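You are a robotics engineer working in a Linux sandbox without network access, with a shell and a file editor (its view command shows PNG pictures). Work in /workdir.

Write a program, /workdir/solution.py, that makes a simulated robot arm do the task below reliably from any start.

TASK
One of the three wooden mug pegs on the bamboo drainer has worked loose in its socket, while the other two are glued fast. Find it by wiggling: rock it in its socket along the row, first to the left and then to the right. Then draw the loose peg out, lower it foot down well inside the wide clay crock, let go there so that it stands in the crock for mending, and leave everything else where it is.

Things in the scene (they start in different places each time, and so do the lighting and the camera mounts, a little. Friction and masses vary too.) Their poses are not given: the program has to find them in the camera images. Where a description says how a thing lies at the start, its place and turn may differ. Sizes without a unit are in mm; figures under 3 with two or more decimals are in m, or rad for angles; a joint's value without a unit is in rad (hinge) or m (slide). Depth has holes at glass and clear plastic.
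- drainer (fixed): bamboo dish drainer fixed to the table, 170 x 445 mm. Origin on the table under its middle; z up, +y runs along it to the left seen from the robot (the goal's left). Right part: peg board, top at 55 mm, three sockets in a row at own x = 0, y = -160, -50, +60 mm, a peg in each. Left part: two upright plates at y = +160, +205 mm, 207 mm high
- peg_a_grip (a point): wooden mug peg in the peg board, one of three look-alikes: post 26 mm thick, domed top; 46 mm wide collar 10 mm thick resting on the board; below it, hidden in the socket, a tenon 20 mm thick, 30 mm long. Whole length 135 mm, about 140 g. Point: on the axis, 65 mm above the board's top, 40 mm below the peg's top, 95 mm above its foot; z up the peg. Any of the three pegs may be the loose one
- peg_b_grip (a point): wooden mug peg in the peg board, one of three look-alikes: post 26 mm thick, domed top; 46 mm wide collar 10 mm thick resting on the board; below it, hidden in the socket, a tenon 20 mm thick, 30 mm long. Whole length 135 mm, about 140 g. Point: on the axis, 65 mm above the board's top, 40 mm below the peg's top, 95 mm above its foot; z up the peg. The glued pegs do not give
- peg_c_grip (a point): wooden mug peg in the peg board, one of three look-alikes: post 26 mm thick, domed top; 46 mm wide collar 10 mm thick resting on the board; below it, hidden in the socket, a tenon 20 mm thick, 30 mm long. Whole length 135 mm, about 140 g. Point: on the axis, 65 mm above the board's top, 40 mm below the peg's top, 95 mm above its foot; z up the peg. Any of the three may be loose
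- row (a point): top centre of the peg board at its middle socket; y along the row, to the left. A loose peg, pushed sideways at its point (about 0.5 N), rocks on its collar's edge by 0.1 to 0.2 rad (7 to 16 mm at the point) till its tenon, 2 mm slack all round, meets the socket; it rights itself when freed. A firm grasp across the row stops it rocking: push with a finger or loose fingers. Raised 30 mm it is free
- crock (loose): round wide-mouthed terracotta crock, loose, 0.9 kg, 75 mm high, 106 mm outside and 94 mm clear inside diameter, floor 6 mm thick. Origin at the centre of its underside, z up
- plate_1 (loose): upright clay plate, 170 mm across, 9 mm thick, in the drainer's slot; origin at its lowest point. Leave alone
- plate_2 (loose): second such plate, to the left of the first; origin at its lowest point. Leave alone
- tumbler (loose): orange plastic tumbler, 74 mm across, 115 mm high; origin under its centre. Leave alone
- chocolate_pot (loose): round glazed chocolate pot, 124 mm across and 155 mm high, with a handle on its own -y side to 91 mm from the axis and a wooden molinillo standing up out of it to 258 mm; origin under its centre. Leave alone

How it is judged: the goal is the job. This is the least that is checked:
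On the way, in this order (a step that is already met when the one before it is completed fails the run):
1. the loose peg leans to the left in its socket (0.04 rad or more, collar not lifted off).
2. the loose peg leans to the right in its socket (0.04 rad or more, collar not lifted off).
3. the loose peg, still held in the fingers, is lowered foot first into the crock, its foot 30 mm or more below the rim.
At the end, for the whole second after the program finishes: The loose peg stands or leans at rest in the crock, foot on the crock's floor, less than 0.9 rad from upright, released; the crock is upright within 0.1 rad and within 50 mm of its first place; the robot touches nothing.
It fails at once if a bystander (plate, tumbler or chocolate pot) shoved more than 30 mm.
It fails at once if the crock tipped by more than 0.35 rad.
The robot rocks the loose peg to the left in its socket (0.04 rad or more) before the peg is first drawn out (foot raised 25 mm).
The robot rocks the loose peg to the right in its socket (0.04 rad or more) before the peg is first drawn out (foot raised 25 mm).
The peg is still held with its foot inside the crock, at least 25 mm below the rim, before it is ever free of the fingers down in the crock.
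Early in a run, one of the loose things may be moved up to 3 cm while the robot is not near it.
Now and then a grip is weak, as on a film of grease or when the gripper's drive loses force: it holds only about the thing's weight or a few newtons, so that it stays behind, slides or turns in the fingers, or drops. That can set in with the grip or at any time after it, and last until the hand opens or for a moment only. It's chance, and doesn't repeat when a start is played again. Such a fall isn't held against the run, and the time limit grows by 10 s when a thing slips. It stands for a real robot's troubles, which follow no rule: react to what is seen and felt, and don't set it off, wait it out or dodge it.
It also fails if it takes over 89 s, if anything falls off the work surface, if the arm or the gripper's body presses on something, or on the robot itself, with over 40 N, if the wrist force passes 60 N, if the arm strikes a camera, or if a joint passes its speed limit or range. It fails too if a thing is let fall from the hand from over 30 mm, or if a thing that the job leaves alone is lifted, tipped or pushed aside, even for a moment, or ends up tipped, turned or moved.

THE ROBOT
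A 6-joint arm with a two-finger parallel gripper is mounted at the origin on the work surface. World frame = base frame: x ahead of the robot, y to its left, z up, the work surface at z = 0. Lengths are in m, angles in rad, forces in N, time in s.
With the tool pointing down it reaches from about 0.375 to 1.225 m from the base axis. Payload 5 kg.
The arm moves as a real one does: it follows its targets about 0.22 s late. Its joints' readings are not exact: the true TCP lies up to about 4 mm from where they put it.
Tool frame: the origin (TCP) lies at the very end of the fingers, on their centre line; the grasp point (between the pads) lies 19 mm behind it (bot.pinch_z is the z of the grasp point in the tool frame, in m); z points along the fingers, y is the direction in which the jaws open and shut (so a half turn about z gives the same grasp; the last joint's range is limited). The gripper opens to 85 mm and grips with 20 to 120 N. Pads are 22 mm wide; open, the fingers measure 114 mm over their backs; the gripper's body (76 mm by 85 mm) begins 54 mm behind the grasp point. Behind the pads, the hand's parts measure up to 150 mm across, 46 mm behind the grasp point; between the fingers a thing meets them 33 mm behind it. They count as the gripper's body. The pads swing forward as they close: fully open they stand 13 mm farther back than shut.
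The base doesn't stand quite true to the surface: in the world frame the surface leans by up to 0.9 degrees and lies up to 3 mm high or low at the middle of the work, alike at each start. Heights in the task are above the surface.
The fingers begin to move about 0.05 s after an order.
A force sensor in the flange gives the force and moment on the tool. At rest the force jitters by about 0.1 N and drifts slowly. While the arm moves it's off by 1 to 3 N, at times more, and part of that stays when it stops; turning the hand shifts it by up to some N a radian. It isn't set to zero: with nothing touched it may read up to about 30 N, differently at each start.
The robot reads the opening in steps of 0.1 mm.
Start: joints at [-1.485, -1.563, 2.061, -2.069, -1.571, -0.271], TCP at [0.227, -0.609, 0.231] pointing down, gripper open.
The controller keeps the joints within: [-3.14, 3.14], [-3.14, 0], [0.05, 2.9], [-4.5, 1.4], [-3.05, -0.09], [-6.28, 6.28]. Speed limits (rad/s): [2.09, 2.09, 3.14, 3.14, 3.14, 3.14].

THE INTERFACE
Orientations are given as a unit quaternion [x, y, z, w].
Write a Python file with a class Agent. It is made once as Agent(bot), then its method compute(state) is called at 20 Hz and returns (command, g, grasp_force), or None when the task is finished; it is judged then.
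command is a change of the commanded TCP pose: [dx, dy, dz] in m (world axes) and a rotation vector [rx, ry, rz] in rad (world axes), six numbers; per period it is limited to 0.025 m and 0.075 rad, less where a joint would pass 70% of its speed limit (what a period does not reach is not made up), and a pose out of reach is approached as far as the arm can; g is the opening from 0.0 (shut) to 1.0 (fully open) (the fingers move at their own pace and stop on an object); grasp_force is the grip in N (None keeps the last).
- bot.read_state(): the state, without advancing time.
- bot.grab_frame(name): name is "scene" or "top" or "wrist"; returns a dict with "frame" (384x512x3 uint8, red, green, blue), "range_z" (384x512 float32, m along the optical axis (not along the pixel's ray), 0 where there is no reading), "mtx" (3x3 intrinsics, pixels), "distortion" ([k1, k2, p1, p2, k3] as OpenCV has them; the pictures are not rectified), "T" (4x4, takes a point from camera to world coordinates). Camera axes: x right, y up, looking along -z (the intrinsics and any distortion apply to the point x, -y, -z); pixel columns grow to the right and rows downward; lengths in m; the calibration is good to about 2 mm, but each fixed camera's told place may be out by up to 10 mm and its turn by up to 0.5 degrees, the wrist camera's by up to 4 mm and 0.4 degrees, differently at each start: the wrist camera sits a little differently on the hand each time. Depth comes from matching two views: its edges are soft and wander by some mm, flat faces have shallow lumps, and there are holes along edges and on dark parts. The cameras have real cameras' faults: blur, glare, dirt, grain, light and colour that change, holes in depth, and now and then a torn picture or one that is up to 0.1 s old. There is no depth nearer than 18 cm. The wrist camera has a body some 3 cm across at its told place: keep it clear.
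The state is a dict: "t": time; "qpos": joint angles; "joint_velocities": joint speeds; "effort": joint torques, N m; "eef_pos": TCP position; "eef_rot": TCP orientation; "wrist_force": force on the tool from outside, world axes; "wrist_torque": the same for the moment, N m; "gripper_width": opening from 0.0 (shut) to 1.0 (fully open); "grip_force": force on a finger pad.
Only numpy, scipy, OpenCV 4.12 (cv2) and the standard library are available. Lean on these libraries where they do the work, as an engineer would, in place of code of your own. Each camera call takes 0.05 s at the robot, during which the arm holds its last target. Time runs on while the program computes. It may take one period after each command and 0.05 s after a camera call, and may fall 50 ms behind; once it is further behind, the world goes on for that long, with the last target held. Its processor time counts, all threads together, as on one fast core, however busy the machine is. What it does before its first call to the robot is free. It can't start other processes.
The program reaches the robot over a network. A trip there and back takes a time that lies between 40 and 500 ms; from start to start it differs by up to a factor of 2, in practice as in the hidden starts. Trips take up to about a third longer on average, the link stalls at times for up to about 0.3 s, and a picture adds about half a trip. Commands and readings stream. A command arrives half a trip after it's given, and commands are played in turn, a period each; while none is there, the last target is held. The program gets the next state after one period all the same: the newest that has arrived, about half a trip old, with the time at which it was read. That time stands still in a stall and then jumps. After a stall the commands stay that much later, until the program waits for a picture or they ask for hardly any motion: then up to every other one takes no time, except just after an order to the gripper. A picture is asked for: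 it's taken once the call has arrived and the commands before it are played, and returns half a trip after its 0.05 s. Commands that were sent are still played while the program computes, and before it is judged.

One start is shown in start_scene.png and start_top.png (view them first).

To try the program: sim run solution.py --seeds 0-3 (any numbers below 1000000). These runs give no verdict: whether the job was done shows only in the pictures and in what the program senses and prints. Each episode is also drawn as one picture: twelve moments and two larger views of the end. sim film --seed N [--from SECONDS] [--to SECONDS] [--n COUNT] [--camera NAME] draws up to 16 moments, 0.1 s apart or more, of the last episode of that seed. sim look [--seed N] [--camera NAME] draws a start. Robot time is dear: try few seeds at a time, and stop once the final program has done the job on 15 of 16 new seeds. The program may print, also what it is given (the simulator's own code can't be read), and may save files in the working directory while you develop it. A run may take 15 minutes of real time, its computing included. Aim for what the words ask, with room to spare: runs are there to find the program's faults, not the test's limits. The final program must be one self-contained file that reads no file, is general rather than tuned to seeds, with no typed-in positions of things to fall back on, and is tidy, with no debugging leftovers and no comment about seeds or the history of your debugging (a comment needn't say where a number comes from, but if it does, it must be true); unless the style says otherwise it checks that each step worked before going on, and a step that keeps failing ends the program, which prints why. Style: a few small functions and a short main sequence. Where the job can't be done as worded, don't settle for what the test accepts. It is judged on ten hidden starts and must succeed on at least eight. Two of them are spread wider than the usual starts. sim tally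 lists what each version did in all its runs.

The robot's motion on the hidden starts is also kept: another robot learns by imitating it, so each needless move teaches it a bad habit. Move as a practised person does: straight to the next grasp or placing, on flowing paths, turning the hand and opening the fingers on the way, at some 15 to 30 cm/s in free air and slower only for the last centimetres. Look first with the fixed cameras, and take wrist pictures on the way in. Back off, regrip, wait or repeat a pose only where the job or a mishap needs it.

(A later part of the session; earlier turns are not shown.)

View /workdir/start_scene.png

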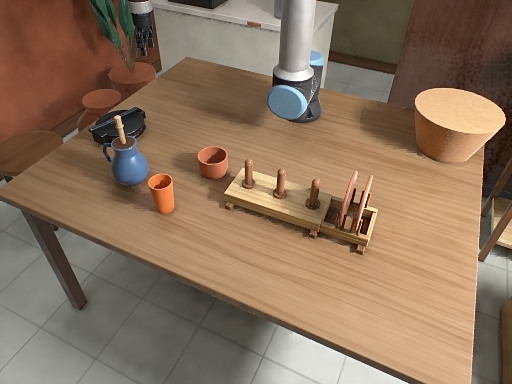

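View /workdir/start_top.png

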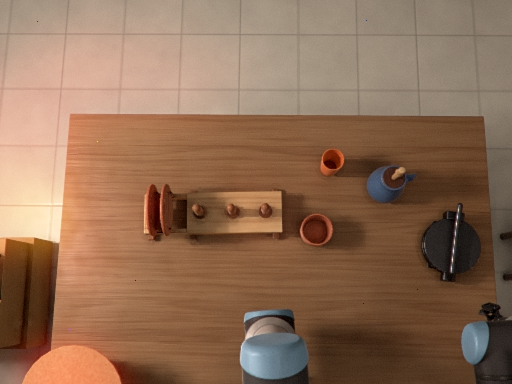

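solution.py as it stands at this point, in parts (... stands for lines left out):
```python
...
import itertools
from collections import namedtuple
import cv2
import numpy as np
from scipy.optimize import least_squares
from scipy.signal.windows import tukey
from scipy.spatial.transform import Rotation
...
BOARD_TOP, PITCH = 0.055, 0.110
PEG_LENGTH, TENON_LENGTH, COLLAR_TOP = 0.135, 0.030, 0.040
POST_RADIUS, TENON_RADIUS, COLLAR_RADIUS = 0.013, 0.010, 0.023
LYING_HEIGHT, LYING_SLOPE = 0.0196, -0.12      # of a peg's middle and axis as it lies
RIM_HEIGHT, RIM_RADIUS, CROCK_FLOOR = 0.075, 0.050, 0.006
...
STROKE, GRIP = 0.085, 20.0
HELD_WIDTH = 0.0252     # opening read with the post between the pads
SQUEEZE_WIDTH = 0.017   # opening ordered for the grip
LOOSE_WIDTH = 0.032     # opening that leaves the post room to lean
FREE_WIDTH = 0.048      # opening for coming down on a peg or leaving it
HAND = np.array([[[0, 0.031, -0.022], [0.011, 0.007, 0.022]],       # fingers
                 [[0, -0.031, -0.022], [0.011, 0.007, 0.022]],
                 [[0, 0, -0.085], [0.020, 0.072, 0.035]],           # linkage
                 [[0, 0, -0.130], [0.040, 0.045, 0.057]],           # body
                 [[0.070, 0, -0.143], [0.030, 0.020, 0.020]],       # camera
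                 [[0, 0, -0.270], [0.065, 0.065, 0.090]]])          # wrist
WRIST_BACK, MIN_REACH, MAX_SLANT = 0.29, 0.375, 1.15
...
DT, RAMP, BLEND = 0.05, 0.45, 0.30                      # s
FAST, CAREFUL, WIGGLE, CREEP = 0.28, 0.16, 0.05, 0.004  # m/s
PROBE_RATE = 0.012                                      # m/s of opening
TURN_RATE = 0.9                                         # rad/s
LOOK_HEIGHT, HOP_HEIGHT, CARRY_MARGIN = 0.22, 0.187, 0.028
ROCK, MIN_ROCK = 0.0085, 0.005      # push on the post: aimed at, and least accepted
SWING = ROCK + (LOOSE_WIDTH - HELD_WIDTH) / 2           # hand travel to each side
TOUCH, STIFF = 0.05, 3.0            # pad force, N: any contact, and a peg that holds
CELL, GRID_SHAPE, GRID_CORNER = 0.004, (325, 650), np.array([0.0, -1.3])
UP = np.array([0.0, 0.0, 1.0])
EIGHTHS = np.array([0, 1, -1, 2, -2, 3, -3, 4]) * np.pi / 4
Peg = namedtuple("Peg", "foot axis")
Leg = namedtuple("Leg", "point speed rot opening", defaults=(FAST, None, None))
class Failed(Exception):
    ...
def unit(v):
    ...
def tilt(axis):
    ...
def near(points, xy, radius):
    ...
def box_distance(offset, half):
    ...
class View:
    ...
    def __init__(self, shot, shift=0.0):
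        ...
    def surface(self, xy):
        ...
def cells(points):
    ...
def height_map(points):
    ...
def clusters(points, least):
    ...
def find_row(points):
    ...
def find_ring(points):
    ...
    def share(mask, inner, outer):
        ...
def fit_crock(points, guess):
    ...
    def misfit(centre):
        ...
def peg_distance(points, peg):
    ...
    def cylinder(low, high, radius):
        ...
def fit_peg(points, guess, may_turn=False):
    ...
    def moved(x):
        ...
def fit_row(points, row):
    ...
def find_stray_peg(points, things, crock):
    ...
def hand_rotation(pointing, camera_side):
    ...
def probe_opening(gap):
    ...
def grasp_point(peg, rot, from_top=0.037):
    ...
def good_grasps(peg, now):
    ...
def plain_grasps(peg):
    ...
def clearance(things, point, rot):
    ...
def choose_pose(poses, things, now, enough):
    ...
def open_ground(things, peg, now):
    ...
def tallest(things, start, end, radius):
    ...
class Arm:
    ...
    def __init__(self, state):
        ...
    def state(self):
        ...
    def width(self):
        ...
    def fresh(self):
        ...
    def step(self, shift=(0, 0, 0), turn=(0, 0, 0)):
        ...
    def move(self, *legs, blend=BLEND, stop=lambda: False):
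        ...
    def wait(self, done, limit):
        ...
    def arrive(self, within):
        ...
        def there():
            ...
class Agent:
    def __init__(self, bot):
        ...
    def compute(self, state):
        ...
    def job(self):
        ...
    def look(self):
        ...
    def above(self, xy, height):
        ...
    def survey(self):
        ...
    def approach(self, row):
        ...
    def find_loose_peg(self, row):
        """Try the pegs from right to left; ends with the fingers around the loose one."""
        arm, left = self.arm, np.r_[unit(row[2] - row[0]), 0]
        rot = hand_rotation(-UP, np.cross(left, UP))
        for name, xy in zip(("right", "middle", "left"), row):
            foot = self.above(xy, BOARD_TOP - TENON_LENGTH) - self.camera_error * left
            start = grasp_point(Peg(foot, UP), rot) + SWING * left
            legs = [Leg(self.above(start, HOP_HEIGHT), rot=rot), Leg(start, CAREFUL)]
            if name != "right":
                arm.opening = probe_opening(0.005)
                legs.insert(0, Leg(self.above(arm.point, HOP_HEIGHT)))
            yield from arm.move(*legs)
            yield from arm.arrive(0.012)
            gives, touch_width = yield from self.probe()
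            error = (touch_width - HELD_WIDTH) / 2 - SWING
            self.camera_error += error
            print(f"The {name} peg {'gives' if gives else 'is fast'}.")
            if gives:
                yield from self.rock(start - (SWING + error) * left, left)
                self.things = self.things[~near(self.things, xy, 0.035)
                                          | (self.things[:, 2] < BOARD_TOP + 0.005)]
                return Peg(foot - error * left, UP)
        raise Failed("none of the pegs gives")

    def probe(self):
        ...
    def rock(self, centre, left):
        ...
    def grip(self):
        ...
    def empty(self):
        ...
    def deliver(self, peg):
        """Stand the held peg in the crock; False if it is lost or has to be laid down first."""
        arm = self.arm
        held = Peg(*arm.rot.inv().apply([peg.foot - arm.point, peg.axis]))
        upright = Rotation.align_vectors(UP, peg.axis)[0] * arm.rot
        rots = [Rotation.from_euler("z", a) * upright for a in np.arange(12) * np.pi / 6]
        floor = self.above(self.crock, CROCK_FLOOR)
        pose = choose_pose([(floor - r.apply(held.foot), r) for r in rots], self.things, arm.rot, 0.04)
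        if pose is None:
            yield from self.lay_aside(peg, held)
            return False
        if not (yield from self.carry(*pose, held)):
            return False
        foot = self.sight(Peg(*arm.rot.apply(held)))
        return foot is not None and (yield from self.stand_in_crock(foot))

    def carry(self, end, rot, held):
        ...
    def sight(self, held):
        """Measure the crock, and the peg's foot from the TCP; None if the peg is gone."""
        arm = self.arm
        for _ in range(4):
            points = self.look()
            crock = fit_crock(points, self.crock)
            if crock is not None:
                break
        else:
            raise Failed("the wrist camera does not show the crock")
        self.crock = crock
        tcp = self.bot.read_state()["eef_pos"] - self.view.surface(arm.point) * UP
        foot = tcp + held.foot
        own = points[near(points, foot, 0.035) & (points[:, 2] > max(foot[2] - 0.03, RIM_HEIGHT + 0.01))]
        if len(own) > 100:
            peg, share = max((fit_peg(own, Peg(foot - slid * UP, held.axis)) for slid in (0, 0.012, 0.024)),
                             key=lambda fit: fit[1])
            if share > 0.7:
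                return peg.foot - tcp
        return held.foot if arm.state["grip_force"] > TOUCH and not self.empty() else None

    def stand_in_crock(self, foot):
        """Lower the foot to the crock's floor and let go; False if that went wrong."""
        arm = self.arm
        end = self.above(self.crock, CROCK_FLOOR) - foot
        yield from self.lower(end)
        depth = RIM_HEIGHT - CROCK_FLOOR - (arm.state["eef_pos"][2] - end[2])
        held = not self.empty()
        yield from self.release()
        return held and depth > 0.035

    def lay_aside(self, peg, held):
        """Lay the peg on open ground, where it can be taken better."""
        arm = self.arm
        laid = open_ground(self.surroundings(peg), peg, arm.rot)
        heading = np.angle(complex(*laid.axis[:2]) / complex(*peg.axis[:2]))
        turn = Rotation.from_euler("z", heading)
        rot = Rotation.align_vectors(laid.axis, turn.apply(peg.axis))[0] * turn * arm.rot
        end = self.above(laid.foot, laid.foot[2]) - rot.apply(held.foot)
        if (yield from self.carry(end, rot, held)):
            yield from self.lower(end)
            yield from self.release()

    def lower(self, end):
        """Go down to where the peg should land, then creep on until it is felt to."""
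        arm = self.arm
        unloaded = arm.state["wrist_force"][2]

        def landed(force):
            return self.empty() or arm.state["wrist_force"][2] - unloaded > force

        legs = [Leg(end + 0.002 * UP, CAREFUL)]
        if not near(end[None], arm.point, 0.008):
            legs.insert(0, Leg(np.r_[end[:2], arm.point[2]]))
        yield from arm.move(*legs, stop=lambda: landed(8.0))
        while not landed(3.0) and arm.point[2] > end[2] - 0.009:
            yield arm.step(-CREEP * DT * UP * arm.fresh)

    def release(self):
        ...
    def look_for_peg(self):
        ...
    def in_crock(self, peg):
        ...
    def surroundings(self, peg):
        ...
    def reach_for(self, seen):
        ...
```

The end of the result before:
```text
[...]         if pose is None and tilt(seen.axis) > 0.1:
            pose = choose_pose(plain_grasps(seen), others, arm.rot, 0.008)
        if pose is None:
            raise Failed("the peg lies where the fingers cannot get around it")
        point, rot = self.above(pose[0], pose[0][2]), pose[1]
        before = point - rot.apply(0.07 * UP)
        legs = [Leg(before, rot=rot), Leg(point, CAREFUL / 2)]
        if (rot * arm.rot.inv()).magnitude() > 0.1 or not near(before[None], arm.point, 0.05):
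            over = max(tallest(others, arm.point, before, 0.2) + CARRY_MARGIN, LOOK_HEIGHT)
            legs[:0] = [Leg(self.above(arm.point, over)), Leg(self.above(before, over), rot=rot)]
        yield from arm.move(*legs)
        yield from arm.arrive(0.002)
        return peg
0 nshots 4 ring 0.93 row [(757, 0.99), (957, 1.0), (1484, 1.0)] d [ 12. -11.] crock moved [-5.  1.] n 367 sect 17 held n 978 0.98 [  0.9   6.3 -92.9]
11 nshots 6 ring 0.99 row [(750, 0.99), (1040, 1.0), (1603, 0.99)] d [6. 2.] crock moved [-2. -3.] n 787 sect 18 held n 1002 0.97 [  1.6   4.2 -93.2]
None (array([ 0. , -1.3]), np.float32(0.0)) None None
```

```bash
cd /workdir; python3 - <<'E'
s=open('solution.py').read()
def cut(a,b,new):
    global s
    i=s.index(a); j=s.index(b,i) if b else len(s)
    s=s[:i]+new+s[j:]
def rep(a,b):
    global s
    assert a in s,a
    s=s.replace(a,b)
rep('''        if not (yield from self.carry(*pose, held)):
            return False
        foot = self.sight(Peg(*arm.rot.apply(held)))
        return foot is not None and (yield from self.stand_in_crock(foot))
''','''        return (yield from self.carry(*pose, held)) and (yield from self.stand_in_crock(held))
''')
cut("    def stand_in_crock(","    def lay_aside(",'''    def stand_in_crock(self, held):
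        """Lower the foot to the crock's floor and let go; False if the peg is lost first."""
        arm, hover = self.arm, self.arm.point
        for _ in range(2):
            foot = self.sight(Peg(*arm.rot.apply(held)))
            if foot is None:
                return False
            end = self.above(self.crock, CROCK_FLOOR) - foot
            yield from self.lower(end)
            depth = RIM_HEIGHT - CROCK_FLOOR - (arm.state["eef_pos"][2] - end[2])
            lost = self.empty()
            if lost or depth > 0.035:
                yield from self.release()
                return not lost
            yield from arm.move(Leg(hover))
            yield from arm.arrive(0.008)
        raise Failed("the peg strikes something above the crock's floor")

''')
cut('        unloaded = arm.state["wrist_force"][2]',"        legs = [Leg(end + 0.002",'''        unloaded = self.bot.read_state()["wrist_force"][2]

        def landed():
            creeping = arm.state["eef_pos"][2] < end[2] + 0.005     # the sensor is quiet then
            return self.empty() or arm.state["wrist_force"][2] - unloaded > (3.0 if creeping else 8.0)

''')
rep("stop=lambda: landed(8.0))","stop=landed)"); rep("while not landed(3.0)","while not landed()")
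rep('''            peg, share = max((fit_peg(own, Peg(foot - slid * UP, held.axis)) for slid in (0, 0.012, 0.024)),
                             key=lambda fit: fit[1])
''','''            fits = [fit_peg(own, Peg(foot - slid * UP, held.axis)) for slid in (0, 0.012, 0.024)]
            peg, share = max(fits, key=lambda fit: fit[1])
''')
rep("'gives' if gives else 'is fast'","'gives' if gives else 'holds'")
open('solution.py','w').write(s)
E
sim run solution.py --seeds 100-107
```

```text
seed 100: ran (23.91 s)
  peaks (forces smoothed over 0.04 s; joint_speed as a share of its limit): {'wrist_N': 31.23, 'joint_speed': 0.33}
  printed:
    The right peg holds.
    The middle peg holds.
    The left peg gives.
    Rocked it 8.4 mm left and 7.5 mm right.
    The loose peg stands in the crock.
seed 101: ran (20.63 s, 0.05 s of it while the program computed)
  peaks (forces smoothed over 0.04 s; joint_speed as a share of its limit): {'wrist_N': 15.68, 'joint_speed': 0.25}
  printed:
    The right peg holds.
    The middle peg gives.
    Rocked it 8.1 mm left and 7.4 mm right.
    The loose peg stands in the crock.
seed 102: ran (21.32 s, 0.16 s of it while the program computed)
  peaks (forces smoothed over 0.04 s; joint_speed as a share of its limit): {'wrist_N': 20.02, 'joint_speed': 0.3}
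  printed:
    The right peg holds.
    The middle peg gives.
    Rocked it 8.2 mm left and 7.4 mm right.
    The loose peg stands in the crock.
seed 103: ran (23.13 s, 0.08 s of it while the program computed)
  peaks (forces smoothed over 0.04 s; joint_speed as a share of its limit): {'wrist_N': 29.19, 'joint_speed': 0.3}
  printed:
    The right peg holds.
    The middle peg gives.
    Rocked it 8.3 mm left and 7.8 mm right.
    The loose peg stands in the crock.
seed 104: ran (19.98 s, 0.1 s of it while the program computed)
  peaks (forces smoothed over 0.04 s; joint_speed as a share of its limit): {'wrist_N': 21.75, 'joint_speed': 0.31}
  printed:
    The right peg holds.
    The middle peg gives.
    Rocked it 8.2 mm left and 7.7 mm right.
    The loose peg stands in the crock.
seed 105: ran (16.74 s, 0.12 s of it while the program computed)
  peaks (forces smoothed over 0.04 s; joint_speed as a share of its limit): {'wrist_N': 18.92, 'joint_speed': 0.27}
  printed:
    The right peg gives.
    Rocked it 7.9 mm left and 7.7 mm right.
    The loose peg stands in the crock.
seed 106: ran (21.69 s)
  peaks (forces smoothed over 0.04 s; joint_speed as a share of its limit): {'wrist_N': 16.88, 'joint_speed': 0.26}
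  printed:
    The right peg holds.
    The middle peg gives.
    Rocked it 8.2 mm left and 7.4 mm right.
    The loose peg stands in the crock.
seed 107: ran (23.54 s)
  peaks (forces smoothed over 0.04 s; joint_speed as a share of its limit): {'wrist_N': 19.71, 'joint_speed': 0.27}
  printed:
    The right peg holds.
    The middle peg holds.
    The left peg gives.
    Rocked it 8.2 mm left and 7.7 mm right.
    The loose peg stands in the crock.
seed 100 drawn, picture: /workdir/pics/film_38_100.png
seed 101 drawn, picture: /workdir/pics/film_38_101.png
seed 102 drawn, picture: /workdir/pics/film_38_102.png
seed 103 drawn, picture: /workdir/pics/film_38_103.png
seed 104 drawn, picture: /workdir/pics/film_38_104.png
seed 105 drawn, picture: /workdir/pics/film_38_105.png
seed 106 drawn, picture: /workdir/pics/film_38_106.png
seed 107 drawn, picture: /workdir/pics/film_38_107.png
8 run
```

```bash
cd /workdir; cat > dev/ends.py <<'E'
import cv2,glob,sys,numpy as np
ims=[]
for s in range(int(sys.argv[1]),int(sys.argv[2])+1):
    im=cv2.imread(sorted(glob.glob(f'pics/film_*_{s}.png'))[-1])
    a=np.vstack([im[:225,:300],im[450:675,900:]]); b=im[675:1125]
    ims.append(cv2.resize(np.hstack([a,b]),None,fx=0.66,fy=0.66,interpolation=cv2.INTER_AREA))
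cv2.imwrite('pics/ends.png',np.vstack([np.hstack(ims[i:i+2]) for i in range(0,len(ims),2)]))
E
python3 dev/ends.py 100 107; sim film --seed 100 --from 11.5 --to 16.3 --n 16 --camera wrist
```

View /workdir/pics/ends.png

```text
picture: /workdir/pics/part_1_100.png
```

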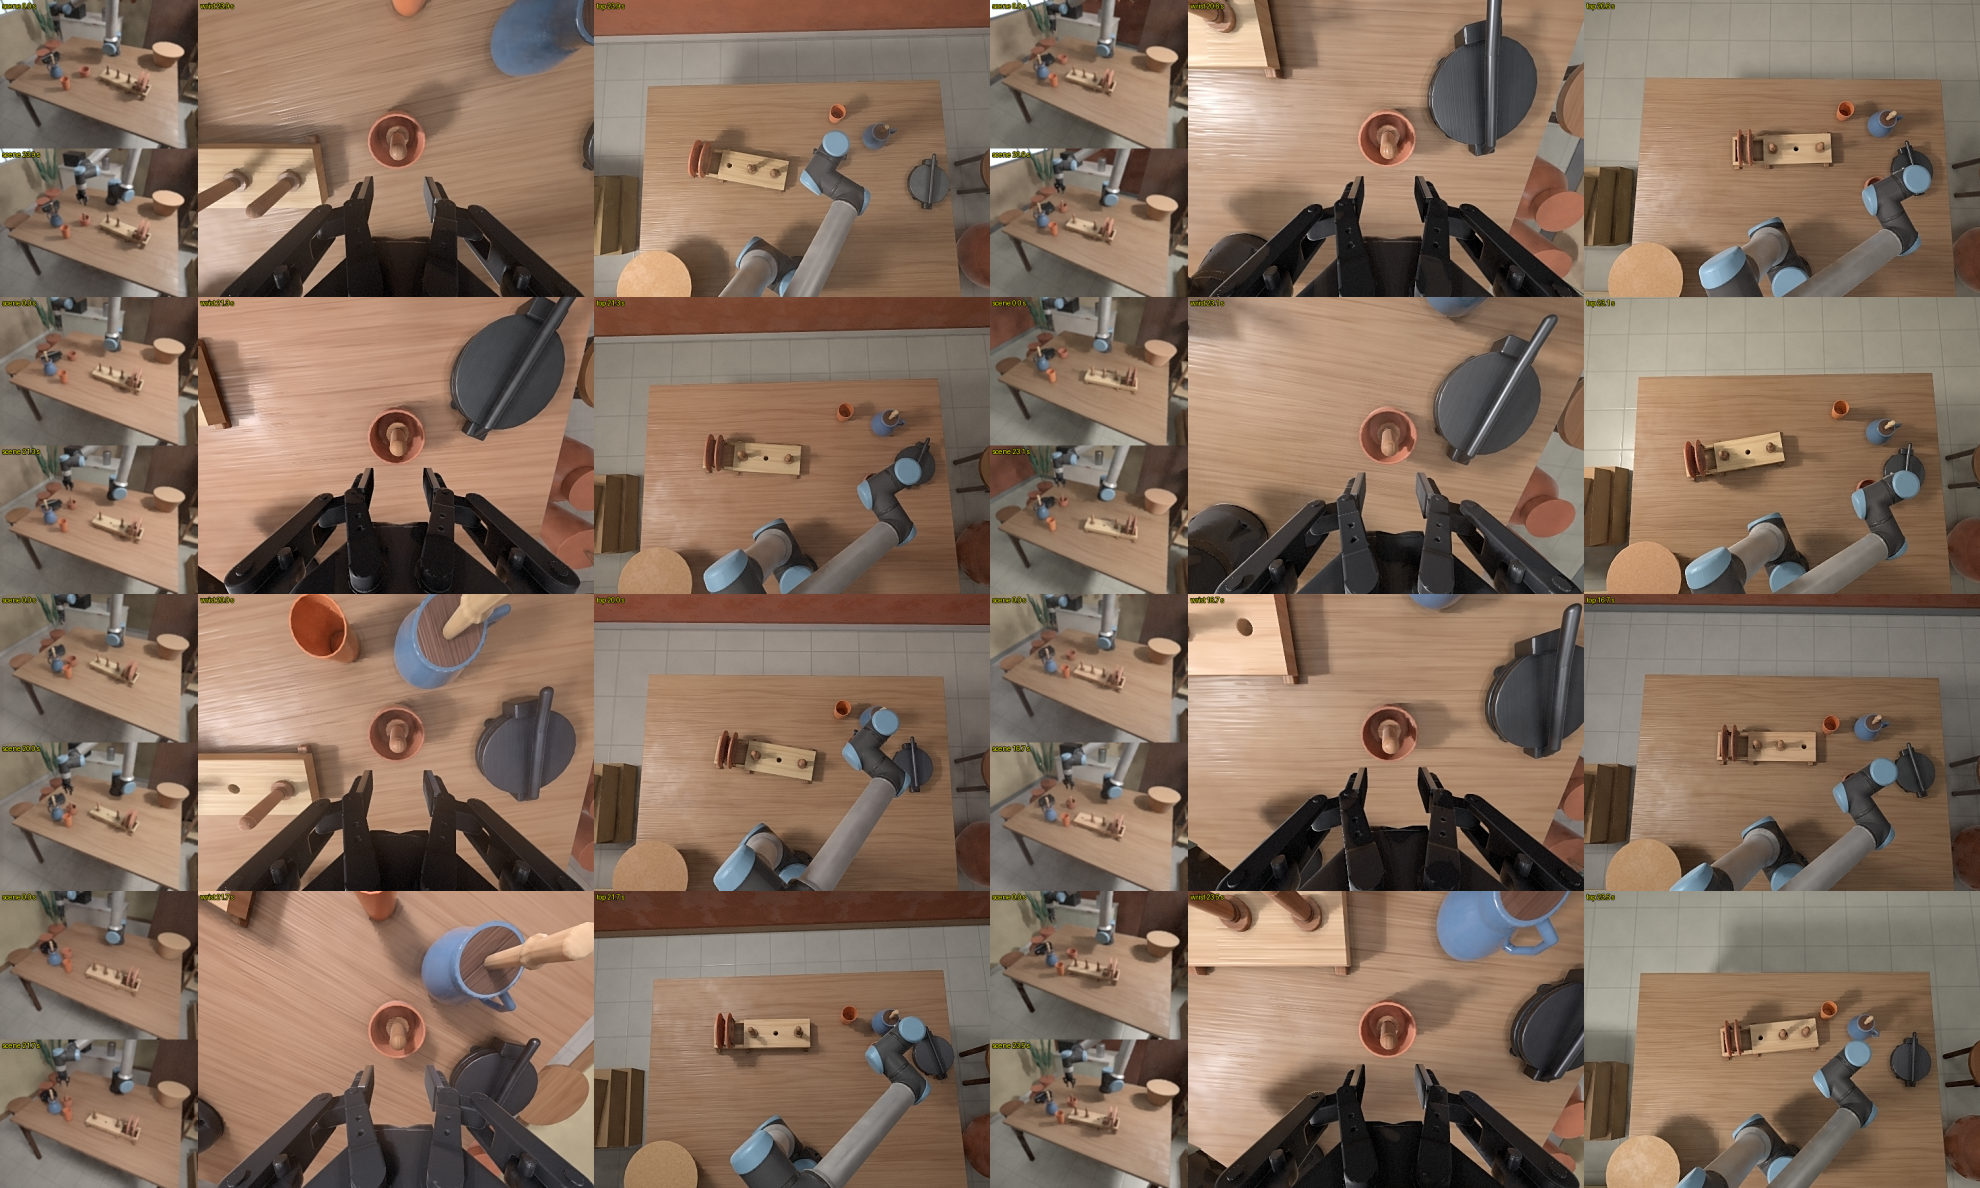

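View /workdir/pics/part_1_100.png

```bash
cd /workdir; sim run solution.py --seeds 108-115 | grep -v drawn; python3 dev/ends.py 108 115
```

View /workdir/pics/ends.png

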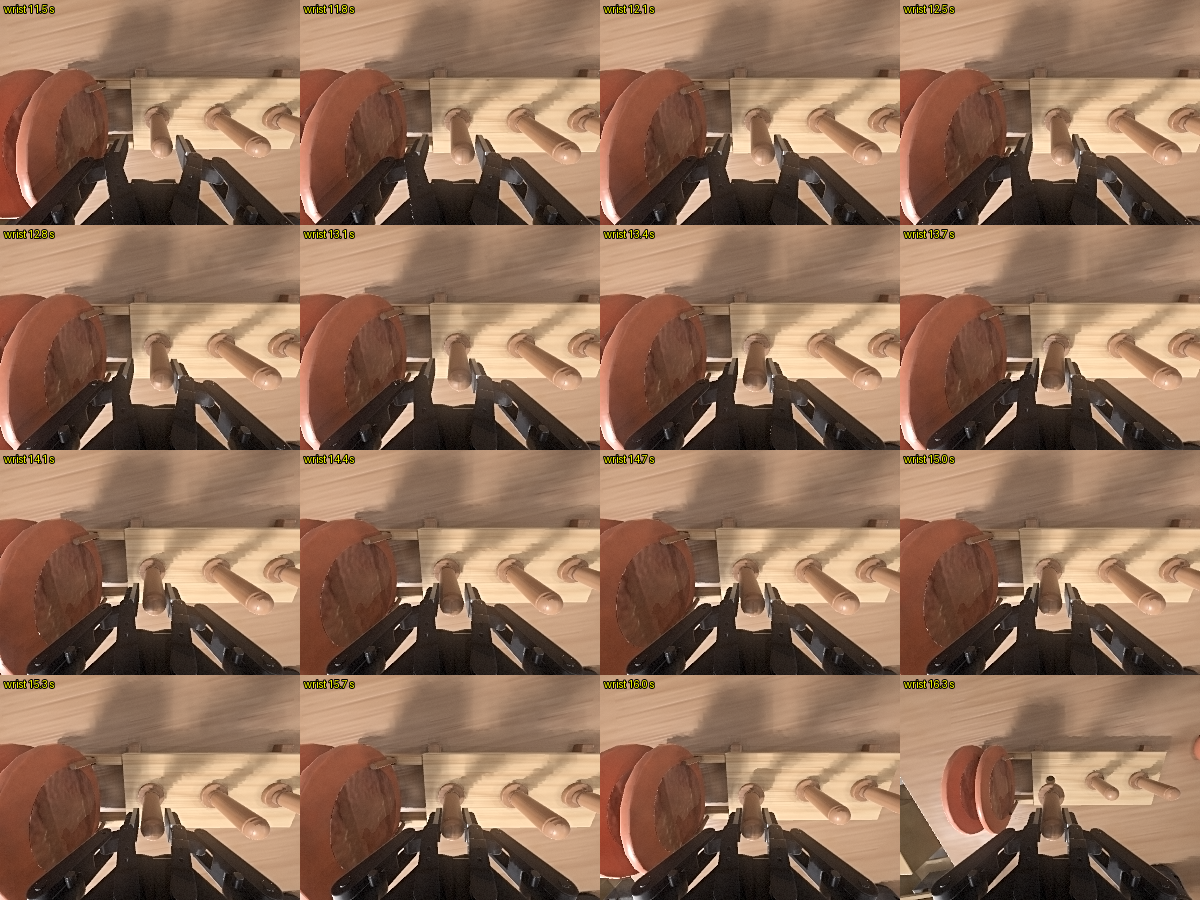

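```text
seed 108: ran (20.87 s, 0.1 s of it while the program computed)
  peaks (forces smoothed over 0.04 s; joint_speed as a share of its limit): {'wrist_N': 17.47, 'joint_speed': 0.3}
  printed:
    The right peg holds.
    The middle peg gives.
    Rocked it 8.2 mm left and 7.4 mm right.
    The loose peg stands in the crock.
seed 109: ran (22.71 s, 0.08 s of it while the program computed)
  peaks (forces smoothed over 0.04 s; joint_speed as a share of its limit): {'wrist_N': 31.03, 'joint_speed': 0.26}
  printed:
    The right peg holds.
    The middle peg gives.
    Rocked it 8.2 mm left and 7.4 mm right.
    The loose peg stands in the crock.
seed 110: ran (26.3 s, 0.11 s of it while the program computed)
  peaks (forces smoothed over 0.04 s; joint_speed as a share of its limit): {'wrist_N': 28.73, 'joint_speed': 0.28}
  printed:
    The right peg holds.
    The middle peg holds.
    The left peg gives.
    Rocked it 8.3 mm left and 7.4 mm right.
    The loose peg stands in the crock.
seed 111: ran (25.18 s, 0.15 s of it while the program computed)
  peaks (forces smoothed over 0.04 s; joint_speed as a share of its limit): {'wrist_N': 31.0, 'joint_speed': 0.27}
  printed:
    The right peg holds.
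    The middle peg holds.
    The left peg gives.
    Rocked it 8.3 mm left and 7.4 mm right.
    The loose peg stands in the crock.
seed 112: ran (21.19 s, 0.16 s of it while the program computed)
  peaks (forces smoothed over 0.04 s; joint_speed as a share of its limit): {'wrist_N': 22.64, 'joint_speed': 0.27}
  printed:
    The right peg holds.
    The middle peg gives.
    Rocked it 8.3 mm left and 7.7 mm right.
    The loose peg stands in the crock.
seed 113: ran (20.39 s, 0.17 s of it while the program computed)
  peaks (forces smoothed over 0.04 s; joint_speed as a share of its limit): {'wrist_N': 18.17, 'joint_speed': 0.31}
  printed:
    The right peg holds.
    The middle peg gives.
    Rocked it 8.1 mm left and 7.7 mm right.
    The loose peg stands in the crock.
seed 114: ran (23.3 s, 0.09 s of it while the program computed)
  peaks (forces smoothed over 0.04 s; joint_speed as a share of its limit): {'wrist_N': 18.44, 'joint_speed': 0.4}
  printed:
    The right peg holds.
    The middle peg holds.
    The left peg gives.
    Rocked it 8.3 mm left and 7.7 mm right.
    The loose peg stands in the crock.
seed 115: ran (24.11 s, 0.05 s of it while the program computed)
  peaks (forces smoothed over 0.04 s; joint_speed as a share of its limit): {'wrist_N': 16.87, 'joint_speed': 0.29}
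  printed:
    The right peg holds.
    The middle peg holds.
    The left peg gives.
    Rocked it 8.3 mm left and 7.5 mm right.
    The loose peg stands in the crock.
8 run
```

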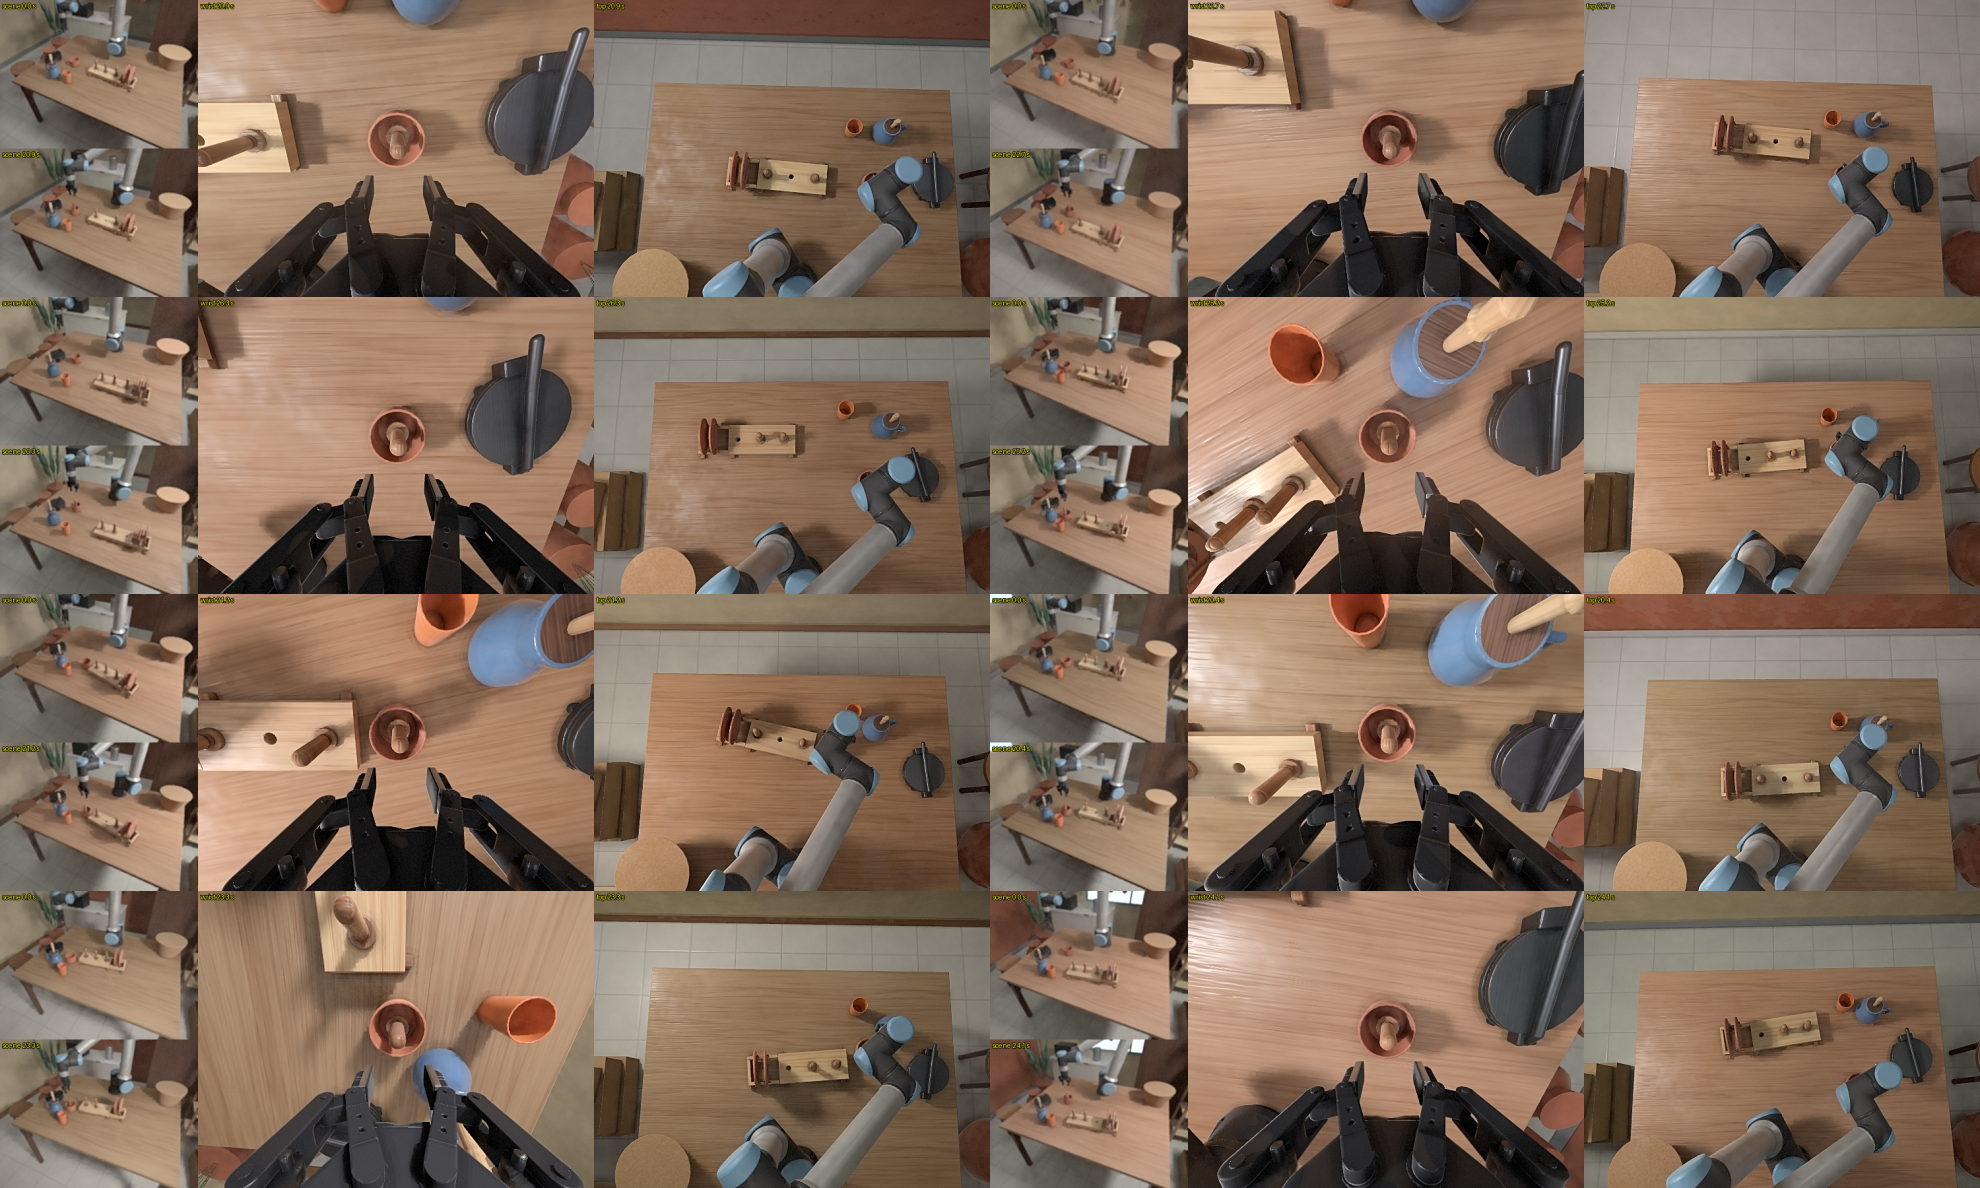

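```bash
cd /workdir; sim tally | cut -c1-220 | tail -25; grep -nE "DBG|seed|open\(|pickle" solution.py; python3 -m py_compile solution.py && wc -l solution.py; rm -rf logs data __pycache__
```

```text
version 1, dev/probe.py: 12 runs, on seeds 0-11; peak wrist force 0 N, highest fall 0 mm, largest shift of a thing to be left alone 0 mm
version 2, dev/exp1.py: 1 runs, on seeds 0; peak wrist force 56 N, highest fall 0 mm, largest shift of a thing to be left alone 0 mm
version 3, dev/exp2.py: 1 runs, on seeds 0; peak wrist force 60 N, highest fall 0 mm, largest shift of a thing to be left alone 0 mm
version 4, dev/exp2.py: 1 runs, on seeds 0; peak wrist force 44 N, highest fall 0 mm, largest shift of a thing to be left alone 0 mm
version 5, dev/logged.py: 3 runs, on seeds 0-2; peak wrist force 36 N, highest fall 0 mm, largest shift of a thing to be left alone 0 mm
version 6, dev/logged.py: 3 runs, on seeds 3-5; peak wrist force 25 N, highest fall 130 mm, largest shift of a thing to be left alone 0 mm
version 7, dev/logged.py: 2 runs, on seeds 3-4; peak wrist force 30 N, highest fall 115 mm, largest shift of a thing to be left alone 0 mm
version 8, dev/logged.py: 1 runs, on seeds 6; peak wrist force 26 N, highest fall 0 mm, largest shift of a thing to be left alone 0 mm
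version 9, dev/logged.py: 1 runs, on seeds 7; peak wrist force 40 N, highest fall 44 mm, largest shift of a thing to be left alone 0 mm
version 10, dev/logged.py: 3 runs, on seeds 8-10; peak wrist force 23 N, highest fall 87 mm, largest shift of a thing to be left alone 4 mm
version 11, dev/logged.py: 2 runs, on seeds 11-12; peak wrist force 10 N, highest fall 62 mm, largest shift of a thing to be left alone 0 mm
version 12, solution.py as it stands: 16 runs, on seeds 100-115; peak wrist force 31 N, highest fall 0 mm, largest shift of a thing to be left alone 0 mm
674 solution.py
```

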